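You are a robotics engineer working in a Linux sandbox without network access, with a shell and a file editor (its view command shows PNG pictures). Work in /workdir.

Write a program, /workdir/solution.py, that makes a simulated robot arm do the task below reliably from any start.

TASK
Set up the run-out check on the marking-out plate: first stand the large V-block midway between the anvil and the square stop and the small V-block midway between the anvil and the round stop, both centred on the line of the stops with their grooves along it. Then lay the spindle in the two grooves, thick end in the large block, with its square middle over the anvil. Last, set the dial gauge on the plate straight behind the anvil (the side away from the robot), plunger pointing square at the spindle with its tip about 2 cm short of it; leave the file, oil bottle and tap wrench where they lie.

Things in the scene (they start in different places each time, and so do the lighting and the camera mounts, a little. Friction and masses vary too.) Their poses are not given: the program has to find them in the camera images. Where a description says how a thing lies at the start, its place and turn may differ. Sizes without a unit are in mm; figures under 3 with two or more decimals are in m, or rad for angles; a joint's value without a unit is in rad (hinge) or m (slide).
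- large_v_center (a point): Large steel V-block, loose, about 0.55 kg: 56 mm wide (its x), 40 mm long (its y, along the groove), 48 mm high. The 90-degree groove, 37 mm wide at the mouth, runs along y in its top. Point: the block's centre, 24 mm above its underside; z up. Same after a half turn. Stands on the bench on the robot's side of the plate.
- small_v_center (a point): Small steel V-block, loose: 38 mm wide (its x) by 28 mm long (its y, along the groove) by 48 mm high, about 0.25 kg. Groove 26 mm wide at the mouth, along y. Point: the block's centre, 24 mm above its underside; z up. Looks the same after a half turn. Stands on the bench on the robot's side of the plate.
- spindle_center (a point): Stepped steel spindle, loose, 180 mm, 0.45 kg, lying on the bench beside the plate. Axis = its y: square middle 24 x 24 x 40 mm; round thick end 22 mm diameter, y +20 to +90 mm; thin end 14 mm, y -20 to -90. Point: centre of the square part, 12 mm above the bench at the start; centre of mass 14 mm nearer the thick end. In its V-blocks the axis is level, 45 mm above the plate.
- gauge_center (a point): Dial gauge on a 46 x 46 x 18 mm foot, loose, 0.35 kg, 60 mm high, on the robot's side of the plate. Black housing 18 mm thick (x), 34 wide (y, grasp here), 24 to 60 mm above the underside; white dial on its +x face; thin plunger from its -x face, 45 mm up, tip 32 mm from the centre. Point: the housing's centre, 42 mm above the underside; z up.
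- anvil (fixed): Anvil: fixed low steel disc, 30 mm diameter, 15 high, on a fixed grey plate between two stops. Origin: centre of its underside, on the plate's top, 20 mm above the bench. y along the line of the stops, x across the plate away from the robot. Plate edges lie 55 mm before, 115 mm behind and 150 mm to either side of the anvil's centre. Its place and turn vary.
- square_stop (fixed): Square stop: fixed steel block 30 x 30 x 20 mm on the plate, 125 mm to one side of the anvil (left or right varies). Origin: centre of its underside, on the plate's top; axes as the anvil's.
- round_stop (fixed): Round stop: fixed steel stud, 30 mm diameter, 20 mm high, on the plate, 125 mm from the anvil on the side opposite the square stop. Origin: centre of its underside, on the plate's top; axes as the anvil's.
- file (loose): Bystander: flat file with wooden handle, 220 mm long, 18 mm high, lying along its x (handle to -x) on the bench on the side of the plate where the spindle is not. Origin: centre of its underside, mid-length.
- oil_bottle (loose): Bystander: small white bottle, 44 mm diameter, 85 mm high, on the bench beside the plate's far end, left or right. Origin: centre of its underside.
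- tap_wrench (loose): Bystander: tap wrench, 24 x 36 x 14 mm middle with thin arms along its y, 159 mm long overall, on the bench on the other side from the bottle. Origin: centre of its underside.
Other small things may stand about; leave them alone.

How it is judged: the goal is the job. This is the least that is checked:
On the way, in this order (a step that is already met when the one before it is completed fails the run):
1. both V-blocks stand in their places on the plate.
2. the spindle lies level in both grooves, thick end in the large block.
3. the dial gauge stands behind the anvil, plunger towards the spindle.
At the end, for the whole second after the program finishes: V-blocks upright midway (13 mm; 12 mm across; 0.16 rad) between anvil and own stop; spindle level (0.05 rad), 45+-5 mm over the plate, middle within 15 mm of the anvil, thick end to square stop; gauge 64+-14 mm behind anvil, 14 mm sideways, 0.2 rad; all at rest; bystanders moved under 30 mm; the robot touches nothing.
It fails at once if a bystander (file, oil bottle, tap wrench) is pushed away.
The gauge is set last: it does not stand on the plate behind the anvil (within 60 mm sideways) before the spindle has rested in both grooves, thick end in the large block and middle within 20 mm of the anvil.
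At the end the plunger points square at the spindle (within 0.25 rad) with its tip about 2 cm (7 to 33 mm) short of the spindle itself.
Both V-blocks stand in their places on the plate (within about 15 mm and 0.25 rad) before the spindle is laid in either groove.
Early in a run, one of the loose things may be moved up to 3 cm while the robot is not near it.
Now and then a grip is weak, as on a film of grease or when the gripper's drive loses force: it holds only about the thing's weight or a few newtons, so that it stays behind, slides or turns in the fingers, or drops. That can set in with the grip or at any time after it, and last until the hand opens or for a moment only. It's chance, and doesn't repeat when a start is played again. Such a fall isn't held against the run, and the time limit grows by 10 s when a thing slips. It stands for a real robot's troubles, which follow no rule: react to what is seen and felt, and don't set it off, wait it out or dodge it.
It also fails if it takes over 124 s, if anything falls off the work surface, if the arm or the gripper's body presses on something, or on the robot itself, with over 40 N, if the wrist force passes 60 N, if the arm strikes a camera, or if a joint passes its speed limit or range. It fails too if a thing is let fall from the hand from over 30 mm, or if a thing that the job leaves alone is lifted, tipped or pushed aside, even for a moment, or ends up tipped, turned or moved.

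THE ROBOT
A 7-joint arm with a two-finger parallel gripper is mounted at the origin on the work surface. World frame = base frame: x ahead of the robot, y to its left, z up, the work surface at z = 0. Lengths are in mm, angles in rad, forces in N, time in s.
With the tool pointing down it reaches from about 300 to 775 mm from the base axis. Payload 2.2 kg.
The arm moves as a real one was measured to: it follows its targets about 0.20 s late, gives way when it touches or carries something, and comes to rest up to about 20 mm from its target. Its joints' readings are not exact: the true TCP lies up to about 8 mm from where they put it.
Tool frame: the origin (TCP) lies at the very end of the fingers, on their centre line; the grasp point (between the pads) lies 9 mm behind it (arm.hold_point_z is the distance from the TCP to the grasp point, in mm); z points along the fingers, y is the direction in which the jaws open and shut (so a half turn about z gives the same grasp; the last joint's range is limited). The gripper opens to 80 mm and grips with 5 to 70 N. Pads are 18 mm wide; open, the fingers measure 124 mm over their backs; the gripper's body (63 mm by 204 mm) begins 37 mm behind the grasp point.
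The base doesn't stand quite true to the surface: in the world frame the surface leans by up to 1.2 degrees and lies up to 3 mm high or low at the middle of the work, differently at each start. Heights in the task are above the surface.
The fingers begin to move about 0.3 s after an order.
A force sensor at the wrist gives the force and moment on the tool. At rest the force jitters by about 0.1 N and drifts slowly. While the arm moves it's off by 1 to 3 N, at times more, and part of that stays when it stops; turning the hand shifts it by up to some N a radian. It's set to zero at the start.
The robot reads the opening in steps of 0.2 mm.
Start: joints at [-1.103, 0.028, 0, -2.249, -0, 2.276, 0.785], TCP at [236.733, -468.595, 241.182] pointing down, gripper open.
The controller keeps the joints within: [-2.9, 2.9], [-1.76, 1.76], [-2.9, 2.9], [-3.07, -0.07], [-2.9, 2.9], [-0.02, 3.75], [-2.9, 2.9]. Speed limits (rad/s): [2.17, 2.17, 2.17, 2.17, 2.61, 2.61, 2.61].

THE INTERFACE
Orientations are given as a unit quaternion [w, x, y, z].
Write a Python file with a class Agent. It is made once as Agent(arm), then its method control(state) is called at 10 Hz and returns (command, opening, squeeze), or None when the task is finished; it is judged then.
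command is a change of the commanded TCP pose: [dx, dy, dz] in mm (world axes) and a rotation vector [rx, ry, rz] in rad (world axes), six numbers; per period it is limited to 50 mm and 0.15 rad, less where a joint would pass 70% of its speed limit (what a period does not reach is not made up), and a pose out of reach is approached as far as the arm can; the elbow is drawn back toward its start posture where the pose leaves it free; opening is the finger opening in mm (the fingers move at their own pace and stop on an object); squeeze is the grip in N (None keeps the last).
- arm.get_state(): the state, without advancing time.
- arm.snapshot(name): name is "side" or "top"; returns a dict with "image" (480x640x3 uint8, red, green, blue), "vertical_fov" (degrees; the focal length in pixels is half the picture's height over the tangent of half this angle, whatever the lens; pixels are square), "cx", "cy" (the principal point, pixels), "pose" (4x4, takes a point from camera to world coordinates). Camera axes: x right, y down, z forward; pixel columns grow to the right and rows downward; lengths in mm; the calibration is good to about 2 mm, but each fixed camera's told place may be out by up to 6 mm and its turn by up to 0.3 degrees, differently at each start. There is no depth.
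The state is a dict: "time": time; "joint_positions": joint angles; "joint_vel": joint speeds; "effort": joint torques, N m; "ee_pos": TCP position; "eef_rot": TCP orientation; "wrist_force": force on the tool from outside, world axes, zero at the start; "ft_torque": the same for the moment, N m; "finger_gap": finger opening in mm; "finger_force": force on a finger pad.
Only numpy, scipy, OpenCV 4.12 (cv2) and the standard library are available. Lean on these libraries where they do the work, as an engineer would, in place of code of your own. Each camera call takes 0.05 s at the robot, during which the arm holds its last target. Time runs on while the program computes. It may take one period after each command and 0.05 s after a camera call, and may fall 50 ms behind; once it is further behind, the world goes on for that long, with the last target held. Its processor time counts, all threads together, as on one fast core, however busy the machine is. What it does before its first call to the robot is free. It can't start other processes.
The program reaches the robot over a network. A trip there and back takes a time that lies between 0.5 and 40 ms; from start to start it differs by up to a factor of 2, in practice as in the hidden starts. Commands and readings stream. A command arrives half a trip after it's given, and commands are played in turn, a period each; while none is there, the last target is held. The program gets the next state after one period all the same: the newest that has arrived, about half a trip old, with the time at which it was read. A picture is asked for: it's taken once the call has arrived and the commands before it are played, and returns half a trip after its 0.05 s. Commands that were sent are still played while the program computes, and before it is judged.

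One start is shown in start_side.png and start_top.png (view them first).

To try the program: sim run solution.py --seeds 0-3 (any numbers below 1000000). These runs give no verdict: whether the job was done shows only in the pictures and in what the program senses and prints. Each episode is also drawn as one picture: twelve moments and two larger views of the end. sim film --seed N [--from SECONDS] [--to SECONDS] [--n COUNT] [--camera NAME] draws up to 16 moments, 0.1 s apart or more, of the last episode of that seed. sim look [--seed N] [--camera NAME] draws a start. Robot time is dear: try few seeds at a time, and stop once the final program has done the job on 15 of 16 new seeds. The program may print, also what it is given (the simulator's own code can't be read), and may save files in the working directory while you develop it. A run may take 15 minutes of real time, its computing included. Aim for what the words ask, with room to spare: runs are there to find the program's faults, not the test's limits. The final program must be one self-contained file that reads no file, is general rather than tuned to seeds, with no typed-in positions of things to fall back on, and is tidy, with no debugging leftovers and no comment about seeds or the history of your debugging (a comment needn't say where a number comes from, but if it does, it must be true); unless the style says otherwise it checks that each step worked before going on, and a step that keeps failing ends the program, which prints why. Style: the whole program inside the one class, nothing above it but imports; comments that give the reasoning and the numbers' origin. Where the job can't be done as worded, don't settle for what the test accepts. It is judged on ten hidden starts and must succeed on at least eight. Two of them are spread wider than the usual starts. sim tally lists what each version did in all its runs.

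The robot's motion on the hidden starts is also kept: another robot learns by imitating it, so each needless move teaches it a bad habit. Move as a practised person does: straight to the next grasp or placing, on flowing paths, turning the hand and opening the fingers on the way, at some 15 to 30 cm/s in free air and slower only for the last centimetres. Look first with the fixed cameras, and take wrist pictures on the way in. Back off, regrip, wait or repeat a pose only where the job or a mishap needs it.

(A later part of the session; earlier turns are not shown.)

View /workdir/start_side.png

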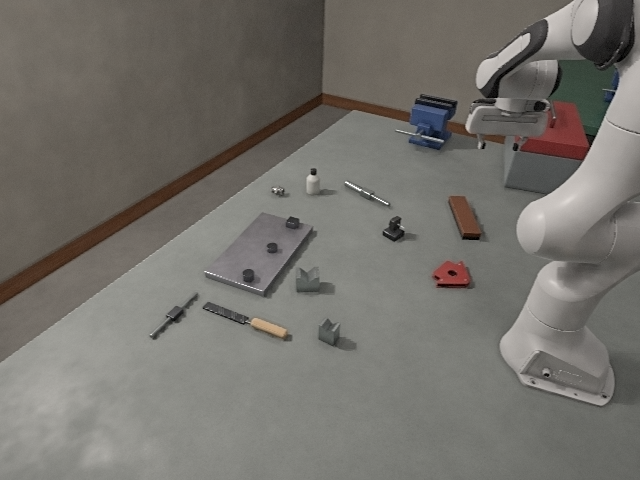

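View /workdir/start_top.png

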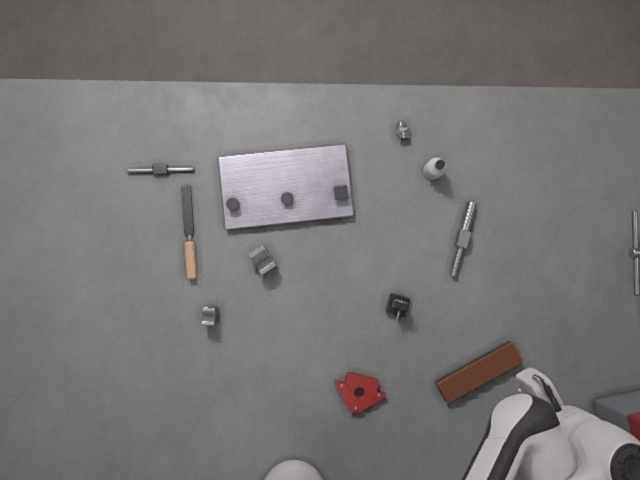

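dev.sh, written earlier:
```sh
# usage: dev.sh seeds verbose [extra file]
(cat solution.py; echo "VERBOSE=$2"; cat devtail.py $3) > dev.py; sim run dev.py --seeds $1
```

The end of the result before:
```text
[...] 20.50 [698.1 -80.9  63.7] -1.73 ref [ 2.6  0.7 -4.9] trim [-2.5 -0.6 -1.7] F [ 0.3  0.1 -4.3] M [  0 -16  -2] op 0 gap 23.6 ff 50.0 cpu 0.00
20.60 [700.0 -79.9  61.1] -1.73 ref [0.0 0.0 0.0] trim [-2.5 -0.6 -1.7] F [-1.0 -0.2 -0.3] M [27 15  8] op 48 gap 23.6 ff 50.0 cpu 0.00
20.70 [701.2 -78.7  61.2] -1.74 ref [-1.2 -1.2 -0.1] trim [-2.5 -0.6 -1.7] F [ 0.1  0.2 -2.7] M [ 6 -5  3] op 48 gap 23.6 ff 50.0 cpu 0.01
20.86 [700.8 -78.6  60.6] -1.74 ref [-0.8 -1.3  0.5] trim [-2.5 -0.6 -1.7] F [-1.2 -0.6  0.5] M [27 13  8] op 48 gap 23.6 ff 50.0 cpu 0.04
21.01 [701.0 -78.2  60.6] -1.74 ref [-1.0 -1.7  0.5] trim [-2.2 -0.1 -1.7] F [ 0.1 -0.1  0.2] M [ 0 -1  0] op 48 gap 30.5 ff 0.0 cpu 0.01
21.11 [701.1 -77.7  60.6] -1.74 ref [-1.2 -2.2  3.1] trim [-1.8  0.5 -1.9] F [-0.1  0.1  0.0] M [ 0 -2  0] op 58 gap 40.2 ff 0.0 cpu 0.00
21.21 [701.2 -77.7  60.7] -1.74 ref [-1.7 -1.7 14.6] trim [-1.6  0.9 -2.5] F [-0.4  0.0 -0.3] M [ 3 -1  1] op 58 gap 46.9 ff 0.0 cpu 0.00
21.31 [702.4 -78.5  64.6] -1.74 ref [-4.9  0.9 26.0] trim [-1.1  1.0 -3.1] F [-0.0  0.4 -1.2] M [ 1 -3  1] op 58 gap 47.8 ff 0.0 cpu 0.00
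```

```bash
cd /workdir; python3 - <<'E'
s=open('solution.py').read()
def rep(a,b):
    global s
    assert s.count(a)==1,(s.count(a),a)
    s=s.replace(a,b)
rep("33.4, 291.0, 3.3, 2.2","33.4, 291.0, 3.3, -2.8")
rep("0.0, -1.45, -1.3]","0.0, -1.9, -1.3]")
rep("[0.0, 0.0, 0.0, 0.0, 0.0, -1.2, 0.0, -1.5]","[0.0, 0.0, 0.0, 0.0, 0.0, -0.5, 0.0, -2.2]")
rep('''        self.load = self.WEIGHT[name]
''','''        self.load, unloaded = self.WEIGHT[name], self.trim[2]
''')
rep('''        if outcome:
            thing.rot =''','''        if outcome:
            self.trim[2] = unloaded
            thing.rot =''')
rep('''        rise = self.stroke(np.array([0, 0, 90, 0, 0, 0]), self.clock, 0.9)
        while self.clock < rise.end + 0.1:
            yield
''','''        if self.pose[2] < 130:
            rise = self.stroke(np.array([0, 0, 145 - self.pose[2], 0, 0, 0]), self.clock, 0.9)
            while self.clock < rise.end:
                yield
''')
rep("thing.unseen &= not from_above and fit.score < self.MATCH","thing.unseen &= not from_above and fit.score < self.TRACE + 0.06")
open('solution.py','w').write(s)
E
cat > v3.py <<'E'
from rp import *
for k in (2,29):
    d=pickle.load(open('data/s%03d.pkl'%k,'rb')); A.things={}; A.side_fix=np.zeros(6); A.read(d['st']); arm.q=[(n,d[n],d['st']) for n in ('top','side')]; A.survey()
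    field,xy,free=A.bench_map(A.views[0]); free&=~A.on_plate(xy,10)
    spread = cv2.GaussianBlur(abs(field), (0, 0), 5) - abs(A.blur(field, 5))
    for c in A.peaks(spread*free,16): f=A.best('bottle',A.views,np.r_[xy[c],42.5],np.eye(3)[None],A.grid(3.5,6),True); g=A.best('bottle',A.views,np.r_[xy[c],42.5],np.eye(3)[None],A.grid(3,10,(-6,-3,0,3,6)),True); print(k,xy[c],round(spread[c],2),round(f.score,2),round(g.score,2),g.pos)
E
python3 v3.py
```

```text
2 [432.  90.] 0.59 0.19 0.19 [447.  108.   45.5]
2 [402. 174.] 0.56 0.16 0.19 [411.  180.   36.5]
2 [ 564. -153.] 0.56 0.15 0.19 [ 564.  -126.    39.5]
2 [759. 261.] 0.53 0.16 0.48 [768.  291.   48.5]
2 [ 564. -108.] 0.51 0.19 0.19 [ 564.  -126.    39.5]
2 [ 303. -528.] 0.45 0.13 0.13 [ 282.  -525.    48.5]
2 [ 186. -576.] 0.45 0.11 0.12 [ 201.  -555.    39.5]
2 [447. 135.] 0.43 0.14 0.18 [447.  108.   45.5]
2 [ 225. -531.] 0.42 0.1 0.11 [ 198.  -555.    39.5]
2 [ 270. -504.] 0.41 0.11 0.15 [ 270.  -528.    45.5]
2 [693. 552.] 0.34 0.07 0.07 [678.  537.   48.5]
2 [ 774. -267.] 0.33 0.07 0.08 [ 798.  -297.    39.5]
2 [627. 513.] 0.32 0.05 0.06 [621.  492.   36.5]
2 [ 711. -339.] 0.3 0.03 0.05 [ 684.  -339.    48.5]
2 [585. 372.] 0.29 0.03 0.04 [567.  357.   36.5]
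2 [366. 315.] 0.29 0.07 0.09 [384.  324.   36.5]
29 [420.  27.] 0.65 0.18 0.19 [435.   45.   39.5]
29 [678. 240.] 0.55 0.17 0.19 [681.  246.   36.5]
29 [ 405. -201.] 0.55 0.22 0.24 [ 393.  -207.    48.5]
29 [435. -69.] 0.52 0.19 0.2 [447.  -48.   45.5]
29 [ 822. -264.] 0.51 0.14 0.18 [ 828.  -237.    48.5]
29 [ 207. -540.] 0.5 0.08 0.1 [ 192.  -561.    48.5]
29 [ 384. -231.] 0.5 0.23 0.25 [ 393.  -207.    48.5]
29 [ 390. -279.] 0.47 0.05 0.05 [ 384.  -267.    48.5]
29 [ 291. -534.] 0.43 0.14 0.15 [ 270.  -534.    36.5]
29 [ 615. -288.] 0.42 0.11 0.12 [ 600.  -276.    48.5]
29 [432.  75.] 0.39 0.1 0.19 [435.   45.   39.5]
29 [ 261. -510.] 0.39 0.14 0.15 [ 270.  -534.    36.5]
29 [429. -30.] 0.36 0.2 0.21 [447.  -48.   48.5]
29 [588. 234.] 0.32 0.05 0.06 [567.  222.   39.5]
29 [ 480. -132.] 0.3 0.06 0.1 [ 507.  -114.    45.5]
29 [ 216. -219.] 0.28 0.06 0.11 [ 234.  -189.    36.5]
```

```bash
cd /workdir; python3 - <<'E'
import pickle,cv2,numpy as np
d=pickle.load(open('data/s029.pkl','rb')); cv2.imwrite('pics/t0.png',np.hstack([d[n]['image'][:,:,::-1] for n in('top','side')]))
s=open('solution.py').read()
def rep(a,b):
    global s
    assert s.count(a)==1,(s.count(a),a)
    s=s.replace(a,b)
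rep("rots, self.grid(3.5, 6), True) for p in patches]","rots, self.grid(4, 9), True) for p in patches]")
rep("self.peaks(spread * free, 16)]","self.peaks(spread * free, 20)]\n        patches = [p for p in patches if not self.hidden(top, np.r_[p, 0][None], top.hand)[0]][:14]")
rep("# first, since the small block's outline also fits parts of them.","# first, since the small block's outline also fits parts of them. A shadow can pull a patch\n        # some 30 mm off its thing.")
rep('''            points, tangents, shows = (a[:, shows.any(0)] for a in (points, tangents, shows))''','''            used = np.flatnonzero(shows.any(0))[::2 if len(shifts) * len(rots) > 2000 else 1]   # halves a big search
            points, tangents, shows = (a[:, used] for a in (points, tangents, shows))''')
open('solution.py','w').write(s)
E
OMP_NUM_THREADS=1 python3 off.py | cut -c1-40 | paste - - - -
```

View /workdir/pics/t0.png

```text
0 0.78s thick 1.0 bottle 1 | la (0, -1, 	1 0.76s thick 1.0 bottle 1 | la (0, -1, 	2 0.92s thick 1.0 bottle 1 | la (0, -1, 	3 0.79s thick 1.0 bottle 1 | la (0, -1, 
4 1.01s thick 1.0 bottle 1 | la (0, -1, 	5 0.75s thick 1.0 bottle 1 | la (0, 1, 1	6 0.91s thick 1.0 bottle 1 | la (0, 1, 1	7 0.74s thick 1.0 bottle 1 | la (0, -1, 
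8 0.72s thick 1.0 bottle 1 | la (0, -1, 	9 0.72s thick 1.0 bottle 1 | la (0, 1, 1	10 0.74s thick 1.0 bottle 1 | la (0, -1,	11 0.72s thick 1.0 bottle 1 | la (0, -1,
12 0.71s thick 1.0 bottle 1 | la (0, -1,	13 0.74s thick 1.0 bottle 1 | la (0, 1, 	14 0.66s thick 1.0 bottle 1 | la (0, -1,	15 0.68s thick 1.0 bottle 1 | la (0, -1,
16 0.70s thick 1.0 bottle 1 | la (0, -1,	17 0.86s thick 1.0 bottle 1 | la (0, 1, 	18 0.76s thick 1.0 bottle 1 | la (0, -1,	19 0.83s thick 1.0 bottle 1 | la (0, -1,
20 0.75s thick 1.0 bottle 1 | la (0, 1, 	21 0.74s thick 1.0 bottle 1 | la (0, 1, 	22 0.78s thick 1.0 bottle 1 | la (0, -1,	23 0.67s thick 1.0 bottle 1 | la (0, -1,
24 0.71s thick 1.0 bottle 1 | la (0, -1,	25 0.72s thick 1.0 bottle 1 | la (0, -1,	26 0.76s thick 1.0 bottle 1 | la (0, 1, 	27 0.79s thick 0.9 bottle 1 | la (0, -1,
28 0.73s thick 1.0 bottle 1 | la (0, -1,	29 0.74s thick 0.9 bottle 1 | la (0, -1,	30 0.76s thick 1.0 bottle 1 | la (0, 1, 	31 1.04s thick 1.0 bottle 1 | la (0, -1,
32 1.08s thick 0.9 bottle 1 | la (0, -1,	33 0.85s thick 1.0 bottle 1 | la (0, 1, 	34 0.73s thick 1.0 bottle 1 | la (0, 1, 	35 0.69s thick 1.0 bottle 1 | la (0, -1,
36 0.73s thick 1.0 bottle 1 | la (0, -1,	37 0.92s thick 1.0 bottle 1 | la (0, 1, 	38 0.83s thick 1.0 bottle 1 | la (0, 1, 	39 0.70s thick 1.0 bottle 1 | la (0, -1,
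```

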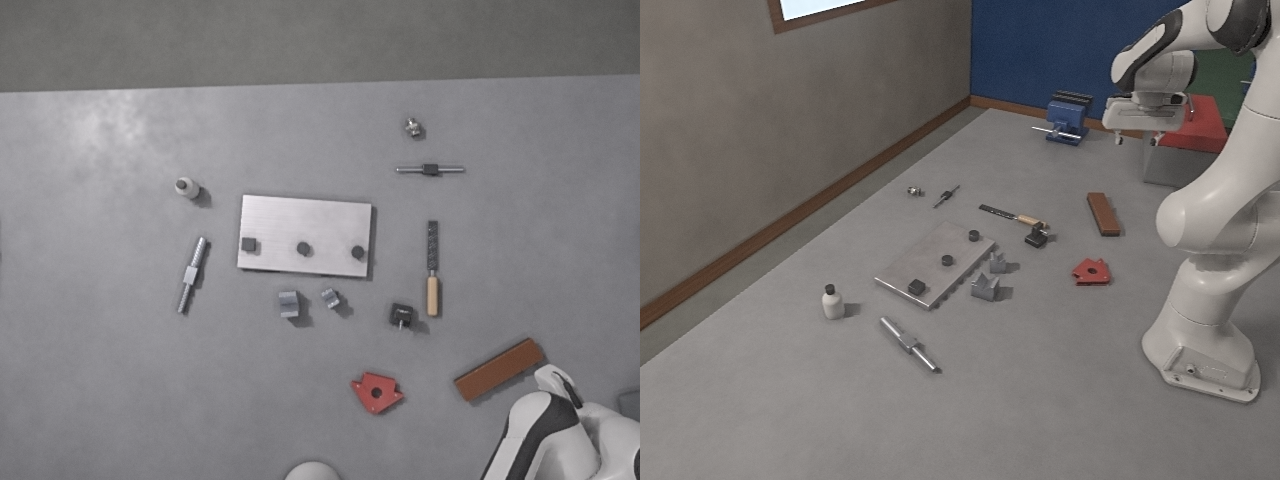

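```bash
cd /workdir; sed -i "s/'!' in e))/'!' in e or 'down \[' in e))/" devtail.py; bash dev.sh 4-9 0 > o1; cut -c1-200 o1
```

```text
seed 4: ran (34.23 s, 1.02 s of it while the program computed)
  peaks (forces smoothed over 0.04 s; joint_speed as a share of its limit): {'wrist_N': 7.68, 'joint_speed': 0.6}
  printed:
    spindle: it slipped out of the fingers; looking again.
    Done: blocks, spindle and gauge were each seen in place.
    LOG 14 slow steps [(0.0, 0.9), (17.6, 0.18), (18.9, 0.2)]
    6.9 down [ 1.4  0.1 -0.1] gap 55.7
    11.8 down [ 2.3 -0.8 -0.7] gap 37.9
    16.5 ! it slipped out of the fingers [-71.6 256.4  -9.4] gap 5.3
    16.5 ! letgo spindle it slipped out of the fingers
    17.6 ! found spindle 1 1 0.32 [580.7 228.1  13. ] up [0.0, 0.0, 1.0]
    19.0 ! found spindle 2 1 0.45 [579.3 228.7  13. ] up [0.0, 0.0, 1.0]
    25.0 down [ 1.6 -1.5  1.8] gap 23.8
    31.4 down [ 1.3  0.1 -1.2] gap 33.7
    END large [-1.1  1.2] 0.02 | small [-0.1  0.6] -0.05 | spindle [2.5 1.3] 0.08 | gauge [0.7 0.3] 0.00
seed 5: ran (33.17 s, 1.13 s of it while the program computed)
  peaks (forces smoothed over 0.04 s; joint_speed as a share of its limit): {'wrist_N': 14.32, 'joint_speed': 0.62}
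  printed:
    large: the hand met something on the way in; looking again.
    Done: blocks, spindle and gauge were each seen in place.
    LOG 13 slow steps [(0.0, 0.92), (15.2, 0.29)]
    4.2 ! moved small [ 21. -14.   0.] ('t', 0.43)
    6.6 down [ 0.2 -0.   0.9] gap 55.7
    11.8 down [ 1.8 -0.5  1.9] gap 37.7
    12.1 ! moved large [-14.    2.6   0. ] ('t', 0.52)
    13.3 ! letgo large the hand met something on the way in
    15.2 ! found large 2 1 0.49 [685.4 -81.6  43.3] up [0.0, 0.0, 1.0]
    22.7 down [1.3 0.6 3. ] gap 24.0
    30.3 down [ 1.9 -0.6  0.5] gap 33.7
    END large [4.5 0.6] 0.01 | small [ 1.5 -1.8] 0.02 | spindle [5.4 1.3] 0.01 | gauge [ 4.9 -0.5] 0.00
seed 6: ran (29.27 s, 0.89 s of it while the program computed)
  peaks (forces smoothed over 0.04 s; joint_speed as a share of its limit): {'wrist_N': 7.79, 'joint_speed': 0.61}
  printed:
    Done: blocks, spindle and gauge were each seen in place.
    LOG 11 slow steps [(0.0, 0.96)]
    6.3 down [ 0.1 -1.5 -0.9] gap 55.7
    12.5 down [ 1.   0.2 -1.9] gap 38.1
    20.1 down [-0.9  0.8  1.5] gap 23.8
    26.4 down [ 2.2 -1.4 -1.5] gap 33.7
    END large [ 0.7 -1.8] 0.04 | small [1.  0.2] 0.00 | spindle [-0.6  0.8] -0.01 | gauge [ 3.1 -1.3] 0.00
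seed 7: ran (30.07 s, 0.97 s of it while the program computed)
  peaks (forces smoothed over 0.04 s; joint_speed as a share of its limit): {'wrist_N': 6.81, 'joint_speed': 0.64}
  printed:
    Done: blocks, spindle and gauge were each seen in place.
    LOG 12 slow steps [(0.0, 0.97)]
    3.5 ! moved small [ 3.8 -1.4  0. ] ('ts', 0.5)
    5.1 ! moved gauge [23.1  7.   0. ] ('ts', 0.56)
    7.3 down [-2.3 -1.7 -0.1] gap 55.9
    9.2 ! moved large [1.8 3.8 0. ] ('ts', 0.48)
    13.2 down [0.9 0.3 0.6] gap 37.7
    20.2 down [-0.4 -1.4  2. ] gap 23.8
    27.2 down [ 1.6  0.4 -1.4] gap 33.7
    END large [-1.4  3.4] 0.02 | small [0.8 0.4] 0.00 | spindle [-0.3 -1.4] 0.02 | gauge [1.3 0.5] 0.00
seed 8: ran (28.28 s, 1.0 s of it while the program computed)
  peaks (forces smoothed over 0.04 s; joint_speed as a share of its limit): {'wrist_N': 6.99, 'joint_speed': 0.65}
  printed:
    Done: blocks, spindle and gauge were each seen in place.
    LOG 15 slow steps [(0.0, 1.03)]
    2.3 ! moved large [18.   3.5  0. ] ('ts', 0.5)
    6.2 down [ 0.1 -1.4 -0.2] gap 55.7
    11.8 down [ 1.4 -0.3 -0.7] gap 27.7
    12.1 ! moved large [-3.8  1.9  0. ] ('t', 0.47)
    18.6 down [ 1.9  0.3 -0.7] gap 23.8
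    25.4 down [-1.1 -0.3  0.9] gap 33.7
    END large [-2.9 -0.6] -0.00 | small [ 1.4 -0.5] 0.00 | spindle [-1.2 -0.7] -0.06 | gauge [-1.9 -0.2] 0.00
seed 9: ran (29.66 s, 0.76 s of it while the program computed)
  peaks (forces smoothed over 0.04 s; joint_speed as a share of its limit): {'wrist_N': 11.2, 'joint_speed': 0.63}
  printed:
    Done: blocks, spindle and gauge were each seen in place.
    LOG 16 slow steps [(0.0, 0.95)]
    3.0 ! moved small [-13.1  18.9   0. ] ('ts', 0.49)
    6.6 down [1.2 0.1 1.1] gap 55.7
    12.2 down [ 2.8 -1.3  1. ] gap 37.9
    19.7 down [ 0.3 -0.7  1.2] gap 23.8
    26.8 down [ 1.9 -0.1  1.1] gap 33.7
    END large [1.8 2.2] 0.05 | small [ 2.7 -1.6] 0.00 | spindle [ 2.6 -0.7] -0.01 | gauge [ 4.1 -0.3] 0.00
seed 4 drawn, picture: /workdir/pics/film_58_4.png
seed 5 drawn, picture: /workdir/pics/film_58_5.png
seed 6 drawn, picture: /workdir/pics/film_58_6.png
seed 7 drawn, picture: /workdir/pics/film_58_7.png
seed 8 drawn, picture: /workdir/pics/film_58_8.png
seed 9 drawn, picture: /workdir/pics/film_58_9.png
6 run
```

```bash
cd /workdir && cat -n solution.py
```

```bash
cd /workdir && cat dev.sh devtail.py rp.py lg.py v2.py; ls; sim tally
```

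```text
     1	from types import SimpleNamespace as Record
     2	
     3	import cv2
     4	import numpy as np
     5	from scipy import fft, ndimage, optimize
     6	from scipy.spatial.transform import Rotation
     7	
     8	
     9	class Agent:
    10	    """Sets up the run-out check: large V-block, small V-block, spindle, dial gauge.
    11	
    12	    Seeing: steel on a grey bench has no colour of its own, so things are found by matching the
    13	    edges of their known shapes in both fixed cameras.
    14	    Frame: all is planned in the "scene frame", which is the top camera's as told, with the plate's
    15	    top at z = 20. The side camera and the arm are both measured into that frame, so the errors of
    16	    the camera mounts and of the joint readings drop out.
    17	    Moving: a move is a sum of overlapping minimum-jerk strokes (up, over, down).
    18	    The job is a generator that yields once per control period. Units: mm, rad, N, s.
    19	    """
    20	
    21	    ORDER = ("large", "small", "spindle", "gauge")
    22	    # Each thing as boxes (centre, full size) about its own centre, from the task's dimensions.
    23	    # The gauge's centre is taken at half its height.
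    24	    BOXES = {
    25	        "large": [((0, 0, 0), (56, 40, 48))],
    26	        "small": [((0, 0, 0), (38, 28, 48))],
    27	        "spindle": [((0, 0, 0), (24, 40, 24)), ((0, 55, 0), (22, 70, 22)), ((0, -55, 0), (14, 70, 14))],
    28	        "gauge": [((0, 0, -21), (46, 46, 18)), ((0, 0, 9), (18, 34, 42)), ((-20, 0, 15), (24, 5, 5))],
    29	        "bottle": [((0, 0, 0), (44, 44, 85))],
    30	        "plate": [((30, 0, -10), (170, 300, 20)), ((0, 0, 7.5), (30, 30, 15)),
    31	                  ((0, 125, 10), (30, 30, 20)), ((0, -125, 10), (30, 30, 20))],
    32	    }
    33	    # Ways to hold a thing: (its axis along the jaws, width, TCP in its frame, cost in s).
    34	    # Blocks: high, so that they hang from the pads and the fingertips pass over the plate, the
    35	    # stops and the file; along the groove only if crowded, as the groove takes part of that face.
    36	    # Spindle: on the square, 10 mm toward the centre of mass; other places only if crowded.
    37	    GRIPS = {
    38	        "large": [(0, 56, (0, 0, 2), 0), (1, 40, (0, 0, -2), 0.8)],
    39	        "small": [(0, 38, (0, 0, 2), 0), (1, 28, (0, 0, 0), 0.8)],
    40	        "spindle": [(0, 24, (0, y, z), 0.05 * (10 - y) + 0.1 * (z + 6)) for y in (10, 0, -8) for z in (-6, -2, 2)],
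    41	        "gauge": [(1, 34, (0, 0, 2), 0)],
    42	    }
    43	    SQUEEZE = 50.0      # some ten times the heaviest part's weight
    44	    ATTEMPTS = 4        # per thing, before the program gives up
    45	    SPEED = 320.0       # peak of a stroke; its mean is 1 / 1.875 of that
    46	    TURN_SPEED = 1.3    # peak, under the limit of 0.15 rad per period
    47	    CREEP = 25.0        # speed while feeling for the touch-down
    48	    # Share of a step of the target that the arm covers in each later period, fitted to logged moves.
    49	    ARM_RESPONSE = np.array([0.08, 0.23, 0.41, 0.31, 0.07, -0.05, -0.05])
    50	    # Joint friction and the load hold the hand back by up to 18 mm. Fitted to logged moves.
    51	    # Rows: the hand's offset outward, upward, leftward (mm) and in tilt (rad). Columns: the step
    52	    # outward and upward (mm per period); the last direction (+-1) of travel outward, upward,
    53	    # outward-minus-upward and leftward; the load (N); 1.
    54	    GIVE = np.array([[-0.51, 0.15, -0.9, 1.0, -4.2, 0.0, -0.6, -1.4],
    55	                     [0.24, -0.39, -0.8, 0.1, 3.4, 0.0, -1.9, -1.3],
    56	                     [0.0, 0.0, 0.0, 0.0, 0.0, -0.5, 0.0, -2.2],
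    57	                     [-0.0006, 0.0, -0.0039, -0.0095, -0.0038, 0.0, 0.002, 0.0137]])
    58	    WEIGHT = {"large": 5.4, "small": 2.5, "spindle": 4.4, "gauge": 3.4}
    59	    # The dark disc on top of the wrist, measured in the pictures: its radius, and its centre's
    60	    # distance behind the TCP, outward from the tool's axis and to the left of it.
    61	    DISC_RADIUS, DISC_BEHIND, DISC_OUTWARD, DISC_LEFT = 33.4, 291.0, 3.3, -2.8
    62	    MATCH = 0.36        # edge scores: true fits were mostly 0.4 to 0.7, false ones up to about 0.35
    63	    TRACE = 0.2         # a thing on the shiny plate can be this faint, and bare bench scores less
    64	    # The top picture is redrawn on this grid (x rows, y columns), which spans the arm's reach.
    65	    MAP_CORNER, MAP_SHAPE, CELL = np.array([150.0, -576.0]), (256, 384), 3.0
    66	    DOWN = np.diag([1.0, -1.0, -1.0])   # the tool's orientation when its three angles are zero
    67	
    68	    def __init__(self, arm):
    69	        cv2.setNumThreads(1)
    70	        self.arm = arm
    71	        self.shapes = self.build_shapes()
    72	        self.stencils = {name: self.build_stencils(name) for name in ("plate", "spindle")}
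    73	        self.things = {}
    74	        self.side_fix = np.zeros(6)     # shift and turn of the side camera
    75	        self.lean = np.zeros(2)         # slope of the bench
    76	        self.hand_fixes = []            # (where, scene xy minus reported xy) of the TCP
    77	        self.height_fixes = []          # scene z minus reported z of the TCP
    78	        self.state = self.pose = None
    79	        self.clock = 0.0
    80	        self.strokes = []
    81	        self.trim = np.zeros(6)         # where the hand is minus where its commands should put it
    82	        self.fix = np.zeros(6)          # the camera's correction, as far as it is applied yet
    83	        self.heading = np.zeros(4)      # last directions of travel (see GIVE)
    84	        self.load = 0.0
    85	        self.force_zero = np.zeros(3)
    86	        self.opening, self.squeeze = 80.0, self.SQUEEZE
    87	        self.job = self.run()
    88	
    89	    def control(self, state):
    90	        self.read(state)
    91	        try:
    92	            next(self.job)
    93	        except StopIteration:
    94	            return None
    95	        except RuntimeError as reason:
    96	            print(f"Stopped: {reason}.")
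    97	            return None
    98	        return self.command(), self.opening, self.squeeze
    99	
   100	    # ------------------------------------------------------------------ the job
   101	
   102	    def run(self):
   103	        """Always work on the first step that is not met, so that a mishap simply repeats a step."""
   104	        self.survey()
   105	        attempts = dict.fromkeys(self.ORDER, 0)
   106	        while True:
   107	            if any(thing.lost for thing in self.things.values()):
   108	                yield from self.search()
   109	            name = self.next_step()
   110	            if name is None:
   111	                yield from self.final_check()
   112	                if self.next_step() is None:
   113	                    print("Done: blocks, spindle and gauge were each seen in place.")
   114	                    return
   115	                continue
   116	            attempts[name] += 1
   117	            if attempts[name] > self.ATTEMPTS:
   118	                raise RuntimeError(f"{name} is not in place after {self.ATTEMPTS} attempts")
   119	            # After a mishap a later part may lie on the plate; it goes back to where it came from.
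   120	            for later in self.ORDER[max(2, self.ORDER.index(name) + 1):]:
   121	                if self.on_plate(self.things[later].pos) and name != "spindle":
   122	                    yield from self.transfer(later, self.things[later].home, name)
   123	                    break
   124	            else:
   125	                yield from self.transfer(name, self.goal(name), name)
   126	
   127	    def next_step(self):
   128	        return next((name for name in self.ORDER if not self.in_place(name)), None)
   129	
   130	    def goal(self, name):
   131	        """Blocks: half of 125 mm to the stop. Spindle: on the line through the two grooves as they
   132	        were seen. Gauge: 12 (half the square) + 20 (gap) + 32 (plunger) behind that line."""
   133	        plate = self.things["plate"]
   134	        if name in ("large", "small"):
   135	            side = self.square_side if name == "large" else -self.square_side
   136	            return self.resting(name, plate.pos + plate.rot[:, 1] * 62.5 * side, plate.rot)
   137	        large, small = self.things["large"].pos, self.things["small"].pos
   138	        across = plate.rot[:, 0]
   139	        middle = plate.pos + across * (((large + small) / 2 - plate.pos) @ across)
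   140	        if name == "gauge":
   141	            return self.resting(name, middle + 64 * across, plate.rot)
   142	        rot = self.yawed(np.arctan2(small[0] - large[0], large[1] - small[1]))[0]
   143	        return Record(pos=middle + [0, 0, 45], rot=rot)
   144	
   145	    def in_place(self, name):
   146	        """The limits are about two thirds of the task's, which leaves room for the cameras' error."""
   147	        thing, goal = self.things[name], self.goal(name)
   148	        if thing.lost:
   149	            return False
   150	        turn = goal.rot.T @ thing.rot
   151	        yaw = abs(np.arctan2(turn[0, 1], turn[1, 1]))
   152	        if name in ("large", "small"):
   153	            yaw = min(yaw, np.pi - yaw)
   154	        level = abs(turn[2, 1]) < 0.06 if name == "spindle" else turn[2, 2] > 0.99
   155	        off = abs(goal.rot.T @ (thing.pos - goal.pos))
   156	        return bool(level and yaw < 0.12 and np.all(off < (10, 11, 6)))
   157	
   158	    def transfer(self, name, goal, step):
   159	        thing = self.things[name]
   160	        grip = yield from self.approach(name, goal, step)
   161	        if grip is None:
   162	            return
   163	        # The fingers take half a second to close: time enough to check the earlier steps.
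   164	        self.opening, self.trim_gain = 0.0, np.zeros(6)
   165	        yield
   166	        yield from self.look(skip=name)
   167	        yield from self.fingers_stop()
   168	        if abs(self.state["finger_gap"] - grip.width) > 4:
   169	            yield from self.let_go(name, grip, f"the fingers closed to {self.state['finger_gap']:.0f} mm")
   170	            return
   171	        earlier = self.ORDER[:self.ORDER.index(step)]
   172	        if self.next_step() != step or (step != "small" and any(self.things[n].unseen for n in earlier)):
   173	            for other in earlier:
   174	                self.things[other].lost |= self.things[other].unseen
   175	            yield from self.let_go(name, grip, "an earlier step needs another look")
   176	            return
   177	        # The jaws have centred the thing; across them it stays where it was seen.
   178	        hand = self.hand_rot(self.pose)
   179	        inside = hand.T @ (thing.pos - self.pose[:3]) * [1, 0, 1]
   180	        target = np.r_[goal.pos - self.hand_rot(grip.place) @ inside, grip.place[3:]]
   181	        held = np.vstack([self.hand_points(grip.width), self.body_points(name) @ grip.in_hand.T + inside])
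   182	        self.load, unloaded = self.WEIGHT[name], self.trim[2]
   183	        outcome = yield from self.carry(name, grip, target, held)
   184	        self.load, self.squeeze = 0.0, self.SQUEEZE
   185	        thing.pos = self.pose[:3] + self.hand_rot(self.pose) @ inside
   186	        if outcome:
   187	            self.trim[2] = unloaded
   188	            thing.rot = self.yawed(self.pose[3] - grip.pick[3])[0] @ thing.rot
   189	            thing.pos = self.resting(name, thing.pos, thing.rot).pos
   190	            yield from self.let_go(name, grip, outcome)
   191	            return
   192	        thing.pos[2], thing.rot, thing.unseen = goal.pos[2], goal.rot, True
   193	        self.opening = min(80.0, grip.width + 24)
   194	        yield
   195	        yield from self.look(skip=name)
   196	        yield from self.fingers_open(grip.width)
   197	
   198	    def approach(self, name, goal, step):
   199	        """Bring the open fingers round the thing. Returns the grip, or None if that went wrong."""
   200	        thing = self.things[name]
   201	        grip = self.choose_grip(name, goal)
   202	        over, down = self.travel(grip.pick, self.hand_points(grip.opening))
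   203	        looked = False
   204	        self.trim_gain = np.ones(6)
   205	        while not self.arrived(down, 2.5):
   206	            if self.clock > over.start:
   207	                self.opening = grip.opening
   208	            # The last look, as late as leaves time to swerve: the thing may have been moved.
   209	            if not looked and np.hypot(*(self.reference() - grip.pick)[:2]) < 150:
   210	                looked, was = True, thing.pos
   211	                yield from self.look()
   212	                if self.next_step() != step or any(t.lost for t in self.things.values()):
   213	                    self.halt(self.reference())
   214	                    return None
   215	                old, grip = grip, self.choose_grip(name, goal, grip if np.linalg.norm(thing.pos - was) < 5 else None)
   216	                change = grip.pick - old.pick
   217	                swerve = self.stroke(change, self.clock, max(self.duration(change), over.end - self.clock))
   218	                delay = max(0.0, swerve.end - over.end) if grip.way != old.way or np.linalg.norm(change[:2]) > 5 else 0
   219	                if down.start > self.clock:
   220	                    down.start, down.end = down.start + delay, down.end + delay
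   221	            if self.push()[2] > 8 or np.linalg.norm(self.push()) > 15:
   222	                self.halt(self.pose)
   223	                if self.pose[2] - grip.pick[2] < 5:     # the fingertips met the bench: deep enough
   224	                    break
   225	                yield from self.let_go(name, grip, "the hand met something on the way in")
   226	                return None
   227	            yield
   228	        return grip
   229	
   230	    def carry(self, name, grip, target, held):
   231	        """Carry the thing to its place and feel it down. Returns what went wrong, or None."""
   232	        # The free move ends 8 mm high; the creep overlaps its tail, so the hand never stops between.
   233	        over, down = self.travel(target + [0, 0, 8, 0, 0, 0], held, skip=name)
   234	        self.trim_gain = np.ones(6)
   235	        forces = []
   236	        while True:
   237	            yield
   238	            if self.state["finger_gap"] < grip.width - 5:
   239	                self.halt(self.reference())
   240	                return "it slipped out of the fingers"
   241	            height = self.pose[2] - target[2]
   242	            if self.clock < down.start + 0.2 or len(forces) < 5:
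   243	                forces.append(self.state["wrist_force"][2])
   244	                hanging = np.median(forces[-5:])
   245	                if np.linalg.norm(self.push()) > 25:
< truncated lines 246-750 >
...   self.height_fixes.append(self.hand_fix(side.hand)[2] + fit.pos[2] - tcp[2])
   751	        self.pose = self.reported + self.hand_fix(self.reported)
   752	
   753	    def hidden(self, view, points, hand):
   754	        """Which points the arm hides from a camera. The arm is a chain of balls, with the link
   755	        lengths of a Franka Panda and the elbow in the vertical plane through the wrist."""
   756	        rot = self.hand_rot(hand)
   757	        local = [(0, y, -72, 34) for y in (-75, -38, 0, 38, 75)] + [(0, 0, -z, 50) for z in (130, 175, 220, 260)]
   758	        local += [(0, side * (self.opening / 2 + 10), -20, 16) for side in (-1, 1)]
   759	        balls = [np.r_[hand[:3] + rot @ ball[:3], ball[3]] for ball in np.array(local)]
   760	        out = np.r_[hand[:2], 0] / np.hypot(*hand[:2])
   761	        left, shoulder = np.array([-out[1], out[0], 0]), np.array([0, 0, 333])
   762	        wrist = hand[:3] - 219 * rot[:, 2] - 88 * out
   763	        span = np.linalg.norm(wrist - shoulder)
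   764	        along, ahead = (wrist - shoulder) / span, (span ** 2 + 327 ** 2 - 393 ** 2) / (2 * span)
   765	        elbow = shoulder + ahead * along + np.sqrt(max(0, 327 ** 2 - ahead ** 2)) * np.cross(along, left)
   766	        for u in np.linspace(0, 1, 7):
   767	            balls += [np.r_[wrist + u * (elbow - wrist) + 70 * (1 - u) * left, 55],
   768	                      np.r_[elbow + u * (shoulder - elbow), 75]]
   769	        balls = np.array(balls + [np.r_[wrist, 55]])
   770	        rays = (points - view.eye) / np.linalg.norm(points - view.eye, axis=1)[:, None]
   771	        reach = balls[:, :3] - view.eye
   772	        return np.any((reach ** 2).sum(1) - (rays @ reach.T) ** 2 < balls[:, 3] ** 2, axis=1)
   773	
   774	    # ------------------------------------------------------------------ shapes and edge matching
   775	
   776	    @staticmethod
   777	    def rectangle(a, b, width, height):
   778	        return np.array([(-width, -height), (width, -height), (width, height), (-width, height)]) / 2 + (a, b)
   779	
   780	    @staticmethod
   781	    def circle(a, b, diameter, corners=16):
   782	        angle = np.arange(corners) * 2 * np.pi / corners
   783	        return np.c_[np.cos(angle), np.sin(angle)] * diameter / 2 + (a, b)
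   784	
   785	    @staticmethod
   786	    def prism(profile, axis, low, high, step=4.0):
   787	        """Edge samples of an extruded polygon: point, tangent, the two faces' normals, and how many
   788	        of those faces the camera must see (least, most) for the edge to show."""
   789	        profile = np.array(profile, float)
   790	        run = np.roll(profile, -1, 0) - profile
   791	        normal = np.c_[run[:, 1], -run[:, 0], np.zeros(len(run))] / np.hypot(*run.T)[:, None]
   792	        order = {"x": [2, 0, 1], "y": [0, 2, 1], "z": [0, 1, 2]}[axis]
   793	        rows = []
   794	
   795	        def edge(start, span, faces, shows):
   796	            count = max(1, round(np.linalg.norm(span) / step))
   797	            for u in (np.arange(count) + 0.5) / count:
   798	                rows.append(np.vstack([np.array([start + u * span, span / count, *faces])[:, order], (*shows, 0)]))
   799	
   800	        for i, corner in enumerate(profile):
   801	            bend = np.cross(normal[i - 1], normal[i])[2]
   802	            shows = (2, 2) if bend < 0 else (1, 1) if bend < 0.6 else (1, 2)    # hollow, round, sharp
   803	            edge(np.r_[corner, low], np.array([0, 0, high - low]), (normal[i - 1], normal[i]), shows)
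   804	            for level, cap in ((low, -1), (high, 1)):
   805	                edge(np.r_[corner, level], np.r_[run[i], 0], (normal[i], (0, 0, cap)), (1, 2))
   806	        return np.array(rows)
   807	
   808	    def build_shapes(self):
   809	        prism, rectangle, circle = self.prism, self.rectangle, self.circle
   810	
   811	        def block(width, length, mouth):
   812	            w, m = width / 2, mouth / 2
   813	            outline = [(-w, -24), (w, -24), (w, 24), (m, 24), (0, 24 - m), (-m, 24), (-w, 24)]
   814	            return [prism(outline, "y", -length / 2, length / 2)]
   815	
   816	        def plate(side):
   817	            return [prism(rectangle(30, 0, 170, 300), "z", -20, 0, 12), prism(circle(0, 0, 30), "z", 0, 15),
   818	                    prism(rectangle(0, 125 * side, 30, 30), "z", 0, 20), prism(circle(0, -125 * side, 30), "z", 0, 20)]
   819	
   820	        parts = {
   821	            "large": block(56, 40, 37), "small": block(38, 28, 26), "plate": plate(1), "mirrored plate": plate(-1),
   822	            # Both ends get the mean diameter, so that highlights cannot skew the fit, and the
   823	            # square, whose edges are the crisp ones, counts double.
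   824	            "spindle": 2 * [prism(rectangle(0, 0, 24, 24), "y", -20, 20)]
   825	                       + [prism(circle(0, 0, 18), "y", *ends, 6) for ends in ((20, 90), (-90, -20))],
   826	            # The gauge's edges are rounded; these sizes, and the bottle's, fit the pictures best.
   827	            "gauge": [prism(rectangle(0, 0, 46, 46), "z", -30, -14), prism(rectangle(0, 0, 14, 31), "z", -3, 28),
   828	                      prism(circle(0, 15, 5, 12), "x", -32, -9, 3)],
   829	            "bottle": [prism(circle(0, 0, 43), "z", -42, 12), prism(circle(0, 0, 20), "z", 27, 42)],
   830	            "disc": [prism(circle(0, 0, 2 * self.DISC_RADIUS, 48), "z", 0, 0.1)],
   831	        }
   832	        return {name: np.concatenate(pieces) for name, pieces in parts.items()}
   833	
   834	    @staticmethod
   835	    def turns(name):
   836	        """Yaws to try, close enough that a shape's rim moves some 3 mm either way between them."""
   837	        if name == "plate":     # its x points away from the robot
   838	            return np.arange(-1.0, 1.01, 0.04)
   839	        count, span = {"large": (16, 1), "small": (12, 1), "spindle": (40, 1), "gauge": (28, 2), "bottle": (1, 1)}[name]
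   840	        return np.arange(count) * span * np.pi / count
   841	
   842	    @staticmethod
   843	    def yawed(angles):
   844	        return Rotation.from_rotvec(np.outer(angles, (0, 0, 1))).as_matrix()
   845	
   846	    @staticmethod
   847	    def grid(step, count, heights=(0,)):
   848	        line = np.arange(-count, count + 1) * float(step)
   849	        return np.stack(np.meshgrid(line, line, heights), -1).reshape(-1, 3)
   850	
   851	    def edges(self, name, rots, pos, eye):
   852	        shape = self.shapes[name]
   853	        points, tangents, *normals = (shape[:, i] @ rots.transpose(0, 2, 1) for i in range(4))
   854	        points = points + pos
   855	        facing = sum(((eye - points) * normal).sum(-1) > 0 for normal in normals)
   856	        return points, tangents, (facing >= shape[:, 4, 0]) & (facing <= shape[:, 4, 1])
   857	
   858	    def build_stencils(self, name):
   859	        """Spectra of a shape's edges seen from straight above, one per yaw."""
   860	        stencils = []
   861	        for points, tangents, shows in zip(*self.edges(name, self.yawed(self.turns(name)), 0, np.array([1, 1, 1e5]))):
   862	            along = tangents[shows, 1] + 1j * tangents[shows, 0]
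   863	            stencil = np.zeros(self.MAP_SHAPE, np.complex64)
   864	            np.add.at(stencil, tuple(np.rint(points[shows, :2] / self.CELL).astype(int).T), -along ** 2 / (abs(along) + 1e-6))
   865	            stencils.append(fft.fft2(stencil).conj())
   866	        return stencils
   867	
   868	    def bench_map(self, top):
   869	        """Edges of the top picture on the map's grid, the cells' places, and which cells may hold a
   870	        part: those within reach and not next to anything red or wooden."""
   871	        corners = np.float32([(0, 0), (300, 0), (300, 200), (0, 200)])
   872	        pixels = self.project(top, np.c_[self.MAP_CORNER + corners[:, ::-1] * self.CELL, [25] * 4])
   873	        warp = cv2.getPerspectiveTransform(np.float32(np.c_[pixels.real, pixels.imag]), corners)
   874	        grey, redness = (cv2.warpPerspective(image, warp, self.MAP_SHAPE[::-1], borderMode=cv2.BORDER_REPLICATE)
   875	                         for image in (top.grey, top.redness))
   876	        xy = self.MAP_CORNER + np.moveaxis(np.indices(self.MAP_SHAPE), 0, -1) * self.CELL
   877	        radius = np.linalg.norm(xy, axis=-1)
   878	        free = (radius > 260) & (radius < 950) & (cv2.dilate(cv2.blur(redness, (3, 3)), np.ones((9, 9))) < 35)
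   879	        return self.blur(self.edge_field(grey), 0.7), xy, free
   880	
   881	    def proposals(self, name, field, xy, free, count):
   882	        spectrum = fft.fft2(field)
   883	        scores = np.array([fft.ifft2(spectrum * stencil).real for stencil in self.stencils[name]])
   884	        return [(xy[cell], self.turns(name)[scores[:, cell[0], cell[1]].argmax()])
   885	                for cell in self.peaks(scores.max(0) * free, count)]
   886	
   887	    @staticmethod
   888	    def peaks(values, count):
   889	        cells = np.argwhere((values == cv2.dilate(values, np.ones((15, 15)))) & (values > 0))
   890	        return [tuple(cell) for cell in cells[np.argsort(-values[tuple(cells.T)])[:count]]]
   891	
   892	    def best(self, name, views, pos, rots, shifts, coarse=False):
   893	        """The best of all rots and shifts. The score is the share of the shape's visible edge
   894	        length that runs along edges in the pictures; edges that cross it count against."""
   895	        total = length = 0
   896	        for view in views:
   897	            points, tangents, shows = self.edges(name, rots, pos, view.eye)
   898	            used = np.flatnonzero(shows.any(0))[::2 if len(shifts) * len(rots) > 2000 else 1]   # halves a big search
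   899	            points, tangents, shows = (a[:, used] for a in (points, tangents, shows))
   900	            pixels = self.project(view, points)
   901	            along = (self.project(view, points + tangents) - pixels) * shows
   902	            wanted = (-along ** 2 / (abs(along) + 1e-6)).conj().astype(np.complex64)
   903	            moves = self.project(view, pos + shifts) - self.project(view, pos)
   904	            at = pixels.astype(np.complex64)[:, None] + moves.astype(np.complex64)[:, None]
   905	            got = cv2.remap(self.channels(view.coarse if coarse else view.fine),
   906	                            self.channels(at.reshape(-1, at.shape[-1])), None, cv2.INTER_LINEAR)
   907	            total = total + (got.view(np.complex64).reshape(at.shape) @ wanted[..., None])[..., 0].real
   908	            length = length + abs(along).sum(1)[:, None]
   909	        scores = total / length
   910	        i, j = np.unravel_index(scores.argmax(), scores.shape)
   911	        return Record(pos=pos + shifts[j], rot=rots[i], score=float(scores[i, j]))
   912	
   913	    def refine(self, name, views, fit, lift=0):
   914	        radius = np.hypot(*self.shapes[name][:, 0, :2].T).mean()
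   915	        for step in (1.4, 0.5):
   916	            fit = self.best(name, views, fit.pos, self.yawed(np.arange(-2, 3) * step / radius) @ fit.rot,
   917	                            self.grid(step, 2, np.arange(-lift, lift + 1) * step))
   918	        return fit
   919	
   920	    # ------------------------------------------------------------------ cameras
   921	
   922	    def view(self, name):
   923	        shot = self.arm.snapshot(name)
   924	        self.read(self.arm.get_state())
   925	        # The picture is from the start of the call's 0.05 s, the state from its end.
   926	        then, earlier = self.before
   927	        hand = self.pose - (self.reported - earlier) * min(1, 0.05 / max(self.state["time"] - then, 1e-3))
   928	        image = shot["image"]
   929	        view = Record(name=name, told=np.array(shot["pose"]), centre=complex(shot["cx"], shot["cy"]),
   930	                      focal=len(image) / 2 / np.tan(np.radians(shot["vertical_fov"]) / 2),
   931	                      grey=cv2.cvtColor(image, cv2.COLOR_RGB2GRAY).astype(np.float32),
   932	                      redness=cv2.subtract(image[..., 0], image[..., 2]), hand=hand, fix=self.pose - self.reported)
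   933	        view.fine = self.edge_field(view.grey)
   934	        view.coarse = self.blur(view.fine, 0.9)
   935	        self.aim(view)
   936	        return view
   937	
   938	    def without(self, view, known):
   939	        """A copy of a view with the edges of known things rubbed out."""
   940	        keep = np.ones(view.grey.shape, np.float32)
   941	        for name, thing in known:
   942	            points, tangents, shows = self.edges(name, thing.rot[None], thing.pos, view.eye)
   943	            ends = np.stack([self.project(view, (points + sign * tangents / 2)[shows]) for sign in (-1, 1)], 1)
   944	            cv2.polylines(keep, list(np.rint(np.stack([ends.real, ends.imag], -1)).astype(np.int32)), False, 0, 2)
   945	        return Record(**{**vars(view), "fine": view.fine * keep, "coarse": self.blur(view.fine * keep, 0.9)})
   946	
   947	    def aim(self, view):
   948	        fix = self.side_fix if view.name == "side" else np.zeros(6)
   949	        view.eye = view.told[:3, 3] + fix[:3]
   950	        view.rot = Rotation.from_rotvec(fix[3:]).as_matrix() @ view.told[:3, :3]
   951	
   952	    @staticmethod
   953	    def project(view, points):
   954	        """Pixels are complex numbers: column + i row."""
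   955	        seen = (points - view.eye) @ view.rot
   956	        return view.centre + view.focal * (seen[..., 0] + 1j * seen[..., 1]) / seen[..., 2]
   957	
   958	    @staticmethod
   959	    def back_project(view, pixel, z):
   960	        slope = (pixel - view.centre) / view.focal
   961	        ray = view.rot @ (slope.real, slope.imag, 1)
   962	        return view.eye + ray * (z - view.eye[2]) / ray[2]
   963	
   964	    @staticmethod
   965	    def edge_field(grey):
   966	        """Per pixel, the edge's strength (0 to 1) and twice its angle, as a complex number. Doubling
   967	        makes dark-to-light and light-to-dark alike; strength levels off above 1 % per pixel, just
   968	        over the noise, so that faint edges count as much as glints and shadows."""
   969	        scale = 8 * (cv2.blur(grey, (7, 7)) + 15)
   970	        slope = cv2.merge([cv2.Sobel(grey, cv2.CV_32F, *d) / scale for d in ((1, 0), (0, 1))]).view(np.complex64)[..., 0]
   971	        size = abs(slope)
   972	        return slope * slope * (1 / (size * (size + 0.012) + 1e-4))
   973	
   974	    @staticmethod
   975	    def channels(field):
   976	        return field.view(np.float32).reshape(*field.shape, 2)
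   977	
   978	    def blur(self, field, sigma):
   979	        return cv2.GaussianBlur(self.channels(field), (0, 0), sigma).view(np.complex64)[..., 0]
   980	
   981	    @staticmethod
   982	    def sample(image, pixels):
   983	        return ndimage.map_coordinates(image, [pixels.imag, pixels.real], order=1, mode="nearest")
```

```text
# usage: dev.sh seeds verbose [extra file]
(cat solution.py; echo "VERBOSE=$2"; cat devtail.py $3) > dev.py; sim run dev.py --seeds $1

import pickle, os, time
Base = Agent
class Tap:
    def __init__(s, arm, shots): s.arm=arm; s.shots=shots
    def snapshot(s, n):
        r=s.arm.snapshot(n); s.shots.append((n,r,s.arm.get_state())); return r
    def get_state(s): return s.arm.get_state()
class Agent(Base):
    def __init__(s, arm):
        np.set_printoptions(suppress=True,precision=1,linewidth=200)
        s.shots=[]; s.log=[]; s.ev=[]; s.track=[]; s.hands=[]
        super().__init__(Tap(arm,s.shots))
    def say(s,*a):
        s.ev.append('%.1f '%s.state['time']+' '.join(str(x) for x in a))
    def control(s, st):
        t=time.process_time()
        try: r=super().control(st)
        except Exception:
            import traceback; print(traceback.format_exc()); r=None
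        t=time.process_time()-t
        s.log.append((st,s.pose.copy(),s.reference(),s.trim.copy(),s.opening,t))
        if r is None or st['time']>120:
            r=None
            k=len(os.listdir('/workdir/log'))
            pickle.dump((s.log,s.shots,s.ev,dict(track=s.track,hands=s.hands)),open('/workdir/log/r%03d.pkl'%k,'wb'))
            print('LOG',k,'slow steps',[(round(l[0]['time'],1),round(l[5],2)) for l in s.log if l[5]>.15])
            print('\n'.join(e for e in s.ev if VERBOSE or '!' in e or 'down [' in e))
            if 'gauge' in s.things: print('END',' | '.join(s.err(n) for n in s.ORDER))
        return r
    def command(s):
        r=super().command(); s.track.append((s.state['time'],s.reported.copy(),s.aims[-1][1].copy(),s.wanted.copy(),s.state['finger_force'],s.trim_gain.copy(),s.state['wrist_force'],s.load)); return r
    def measure_hand(s,top,side):
        super().measure_hand(top,side); s.hands.append((len(s.shots)-2,top.hand,top.fix,side.hand,side.fix,s.state['finger_gap'],s.side_fix.copy(),s.hand_fixes[-1] if s.hand_fixes else None))
    def err(s,n):
        t=s.things[n]; p=s.things['plate']; g=p.rot.T@(t.pos-p.pos)-{'large':(0,62.5*s.square_side,24),'small':(0,-62.5*s.square_side,24),'spindle':(0,0,45),'gauge':(64,0,30)}[n]
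        r=p.rot.T@t.rot; y=np.arctan2(r[1,0],r[0,0]); y=(y+np.pi/2)%np.pi-np.pi/2
        return '%s %s %.2f'%(n,g[:2],y)
    def survey(s):
        super().survey(); s.say('survey',{n:(t.pos[:2].round().tolist(),round(float(np.arctan2(t.rot[1,0],t.rot[0,0])),2)) for n,t in s.things.items()},s.lean*1000)
    def refine(s,name,views,fit,lift=0):
        f=super().refine(name,views,fit,lift); s.last=getattr(s,'last',{}); s.last[name]=(''.join(v.name[0] for v in views),round(f.score,2)); return f
    def best(s,name,*a,**k):
        f=super().best(name,*a,**k)
        if name=='pads': s.last['pads']=(round(f.score,2),(f.pos-a[1]))
        return f
    def look(s,skip=None):
        old={n:t.pos.copy() for n,t in s.things.items()}; s.last={}; a,b=len(s.hand_fixes),len(s.height_fixes)
        yield from super().look(skip)
        s.say('look at',s.pose[:3].round(),'v',((s.reported-s.before[1])[:3]/.05).round(),'fix',s.hand_fixes[-1][1] if len(s.hand_fixes)>a else None,np.array(s.height_fixes[b:]),s.last)
        for n,t in s.things.items():
            if np.linalg.norm(t.pos-old[n])>4: s.say('! moved',n,t.pos-old[n],s.last[n])
            if t.lost and n in s.last: s.say('! lost',n,s.last.get(n))
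    def choose_grip(s,name,goal,keep=None):
        g=super().choose_grip(name,goal,keep); s.say('! tight' if g.room<5 else '','grip',name,g.way,g.opening,'room %.0f'%g.room,g.pick[3:].round(2).tolist(),g.place[3:].round(2).tolist()); return g
    def travel(s,*a,**k):
        o,d=super().travel(*a,**k); u=s.strokes[-3]; s.say('travel up %.0f %.1fs over %.1f-%.1f down %.0f %.1f-%.1f'%(u.change[2],u.end-s.clock,o.start-s.clock,o.end-s.clock,d.change[2],d.start-s.clock,d.end-s.clock)); return o,d
    def carry(s,name,grip,target,held):
        s.say('held',name,'gap %.1f'%s.state['finger_gap'],'off',(s.pose-grip.pick)[:3])
        r=yield from super().carry(name,grip,target,held); s.say('! '+r if r else 'down',(s.pose-target)[:3],'gap %.1f'%s.state['finger_gap']); return r
    def let_go(s,name,grip,reason):
        s.say('! letgo',name,reason); yield from super().let_go(name,grip,reason)
    def find(s,name,*a,**k):
        f=super().find(name,*a,**k); s.say('! found',name,len(a[0]),a[1],round(f.score,2),f.pos,'up',f.rot[2].round(2).tolist()); return f
import pickle,numpy as np,cv2
from solution import *
np.set_printoptions(suppress=True,precision=2,linewidth=200)
class Arm:
    def snapshot(s,n): s.cur=s.q.pop(0); return s.cur[1]
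    def get_state(s): return s.cur[2]
arm=Arm(); A=Agent(arm)
def load(k):
    global shots,hands,log,ev,X
    log,shots,ev,X=pickle.load(open('log/r%03d.pkl'%k,'rb')); hands=X['hands']
    A.things={}; A.side_fix=np.zeros(6); A.state=None; A.hand_fixes=[]; A.height_fixes=[]; A.read(log[0][0]); arm.q=list(shots[:2]); A.survey()
    return hands
def views(h):
    i=h[0]; arm.q=list(shots[i:i+2]); V=[A.view('top'),A.view('side')]
    V[0].hand,V[0].fix,V[1].hand,V[1].fix=h[1:5]
    for v,s in zip(V,shots[i:i+2]): v.image=s[1]['image']; v.t=s[2]['time']; v.st=s[2]
    return V
def tile(v,pos,half,S,draw=(),gain=1.3):
    c=A.project(v,pos); half=np.array(half)*np.ones(2); o=np.array([c.real,c.imag])-half
    im=cv2.warpAffine(v.image[:,:,::-1],np.array([[S,0,-S*o[0]],[0,S,-S*o[1]]]),tuple((2*half*S).astype(int)),flags=cv2.INTER_CUBIC)
    im=cv2.convertScaleAbs(im,alpha=gain)
    for name,f in draw:
        p,t,s=A.edges(name,f.rot[None],f.pos,v.eye)
        for q in A.project(v,p[s]): cv2.circle(im,(int(round((q.real-o[0])*S)),int(round((q.imag-o[1])*S))),1,(0,0,255),-1)
    cv2.putText(im,'%.1f'%v.t,(3,14),0,.5,(0,255,255)); return im
def save(t,n,name='t0'):
    t=t+[t[0]*0]*(-len(t)%n); cv2.imwrite('pics/%s.png'%name,np.vstack([np.hstack(t[i:i+n]) for i in range(0,len(t),n)]))
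import pickle,sys,numpy as np
np.set_printoptions(suppress=True,precision=1,linewidth=220,floatmode='fixed')
log,shots,ev,_=pickle.load(open('log/r%03d.pkl'%int(sys.argv[1]),'rb'))
a,b=map(float,sys.argv[2:4])
for st,p,r,tr,op,t in log:
    if a<=st['time']<=b: print('%.2f'%st['time'],p[:3],'%.2f'%p[3],'ref',(r-p)[:3],'trim',tr[:3],'F',st['wrist_force'],'M',(st['ft_torque']*100).round().astype(int),'op %.0f gap %.1f ff %.1f cpu %.2f'%(op,st['finger_gap'],st['finger_force'],t))
if len(sys.argv)>4: print('\n'.join(ev))
from rp import *
import sys
t=[]
for k in map(int,sys.argv[1:]):
    H=load(k); V=views(H[-1]); p=A.things['plate']; G=lambda x,y,z,f=1:Record(pos=p.pos+p.rot@[x,y,z],rot=p.rot)
    dr=[('spindle',G(0,0,45)),('gauge',G(64,0,30))]
    t+=[tile(V[0],p.pos+[25,0,25],(70,40),6.8,dr),tile(V[1],p.pos+[25,0,25],(70,40),6.8,dr)]
save(t,2)
a.py
cal.py
data
dev.py
dev.sh
devtail.py
disc.py
fing.py
fr.py
fr2.py
fr3.py
fr4.py
fr5.py
ga.py
id.pkl
lg.py
log
mont.py
o1
o2
o3
o4
off.py
pics
probe.py
probe2.py
probe3.py
rp.py
solution.py
start_side.png
start_top.png
tv.py
tv2.py
tv3.py
tv4.py
v1.py
v2.py
v3.py
vis.py
z.py
version 1, probe.py: 1 runs, on seeds 0; peak wrist force 0 N, highest fall 0 mm, largest shift of a thing to be left alone 0 mm
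version 2, probe.py: 39 runs, on seeds 1-39; peak wrist force 0 N, highest fall 0 mm, largest shift of a thing to be left alone 0 mm
version 3, probe2.py: 2 runs, on seeds 0,6; peak wrist force 1 N, highest fall 0 mm, largest shift of a thing to be left alone 0 mm
version 4, dev.py: 1 runs, on seeds 0; peak wrist force 16 N, highest fall 0 mm, largest shift of a thing to be left alone 0 mm
version 5, probe3.py: 1 runs, on seeds 3; peak wrist force 2 N, highest fall 0 mm, largest shift of a thing to be left alone 0 mm
version 6, dev.py: 1 runs, on seeds 0; peak wrist force 13 N, highest fall 0 mm, largest shift of a thing to be left alone 0 mm
version 7, dev.py: 3 runs, on seeds 1-3; peak wrist force 15 N, highest fall 13 mm, largest shift of a thing to be left alone 0 mm
version 8, dev.py: 4 runs, on seeds 0-3; peak wrist force 11 N, highest fall 0 mm, largest shift of a thing to be left alone 0 mm
version 9, dev.py: 6 runs, on seeds 4-9; peak wrist force 14 N, highest fall 0 mm, largest shift of a thing to be left alone 0 mm
The program as it stands hasn't run.
```

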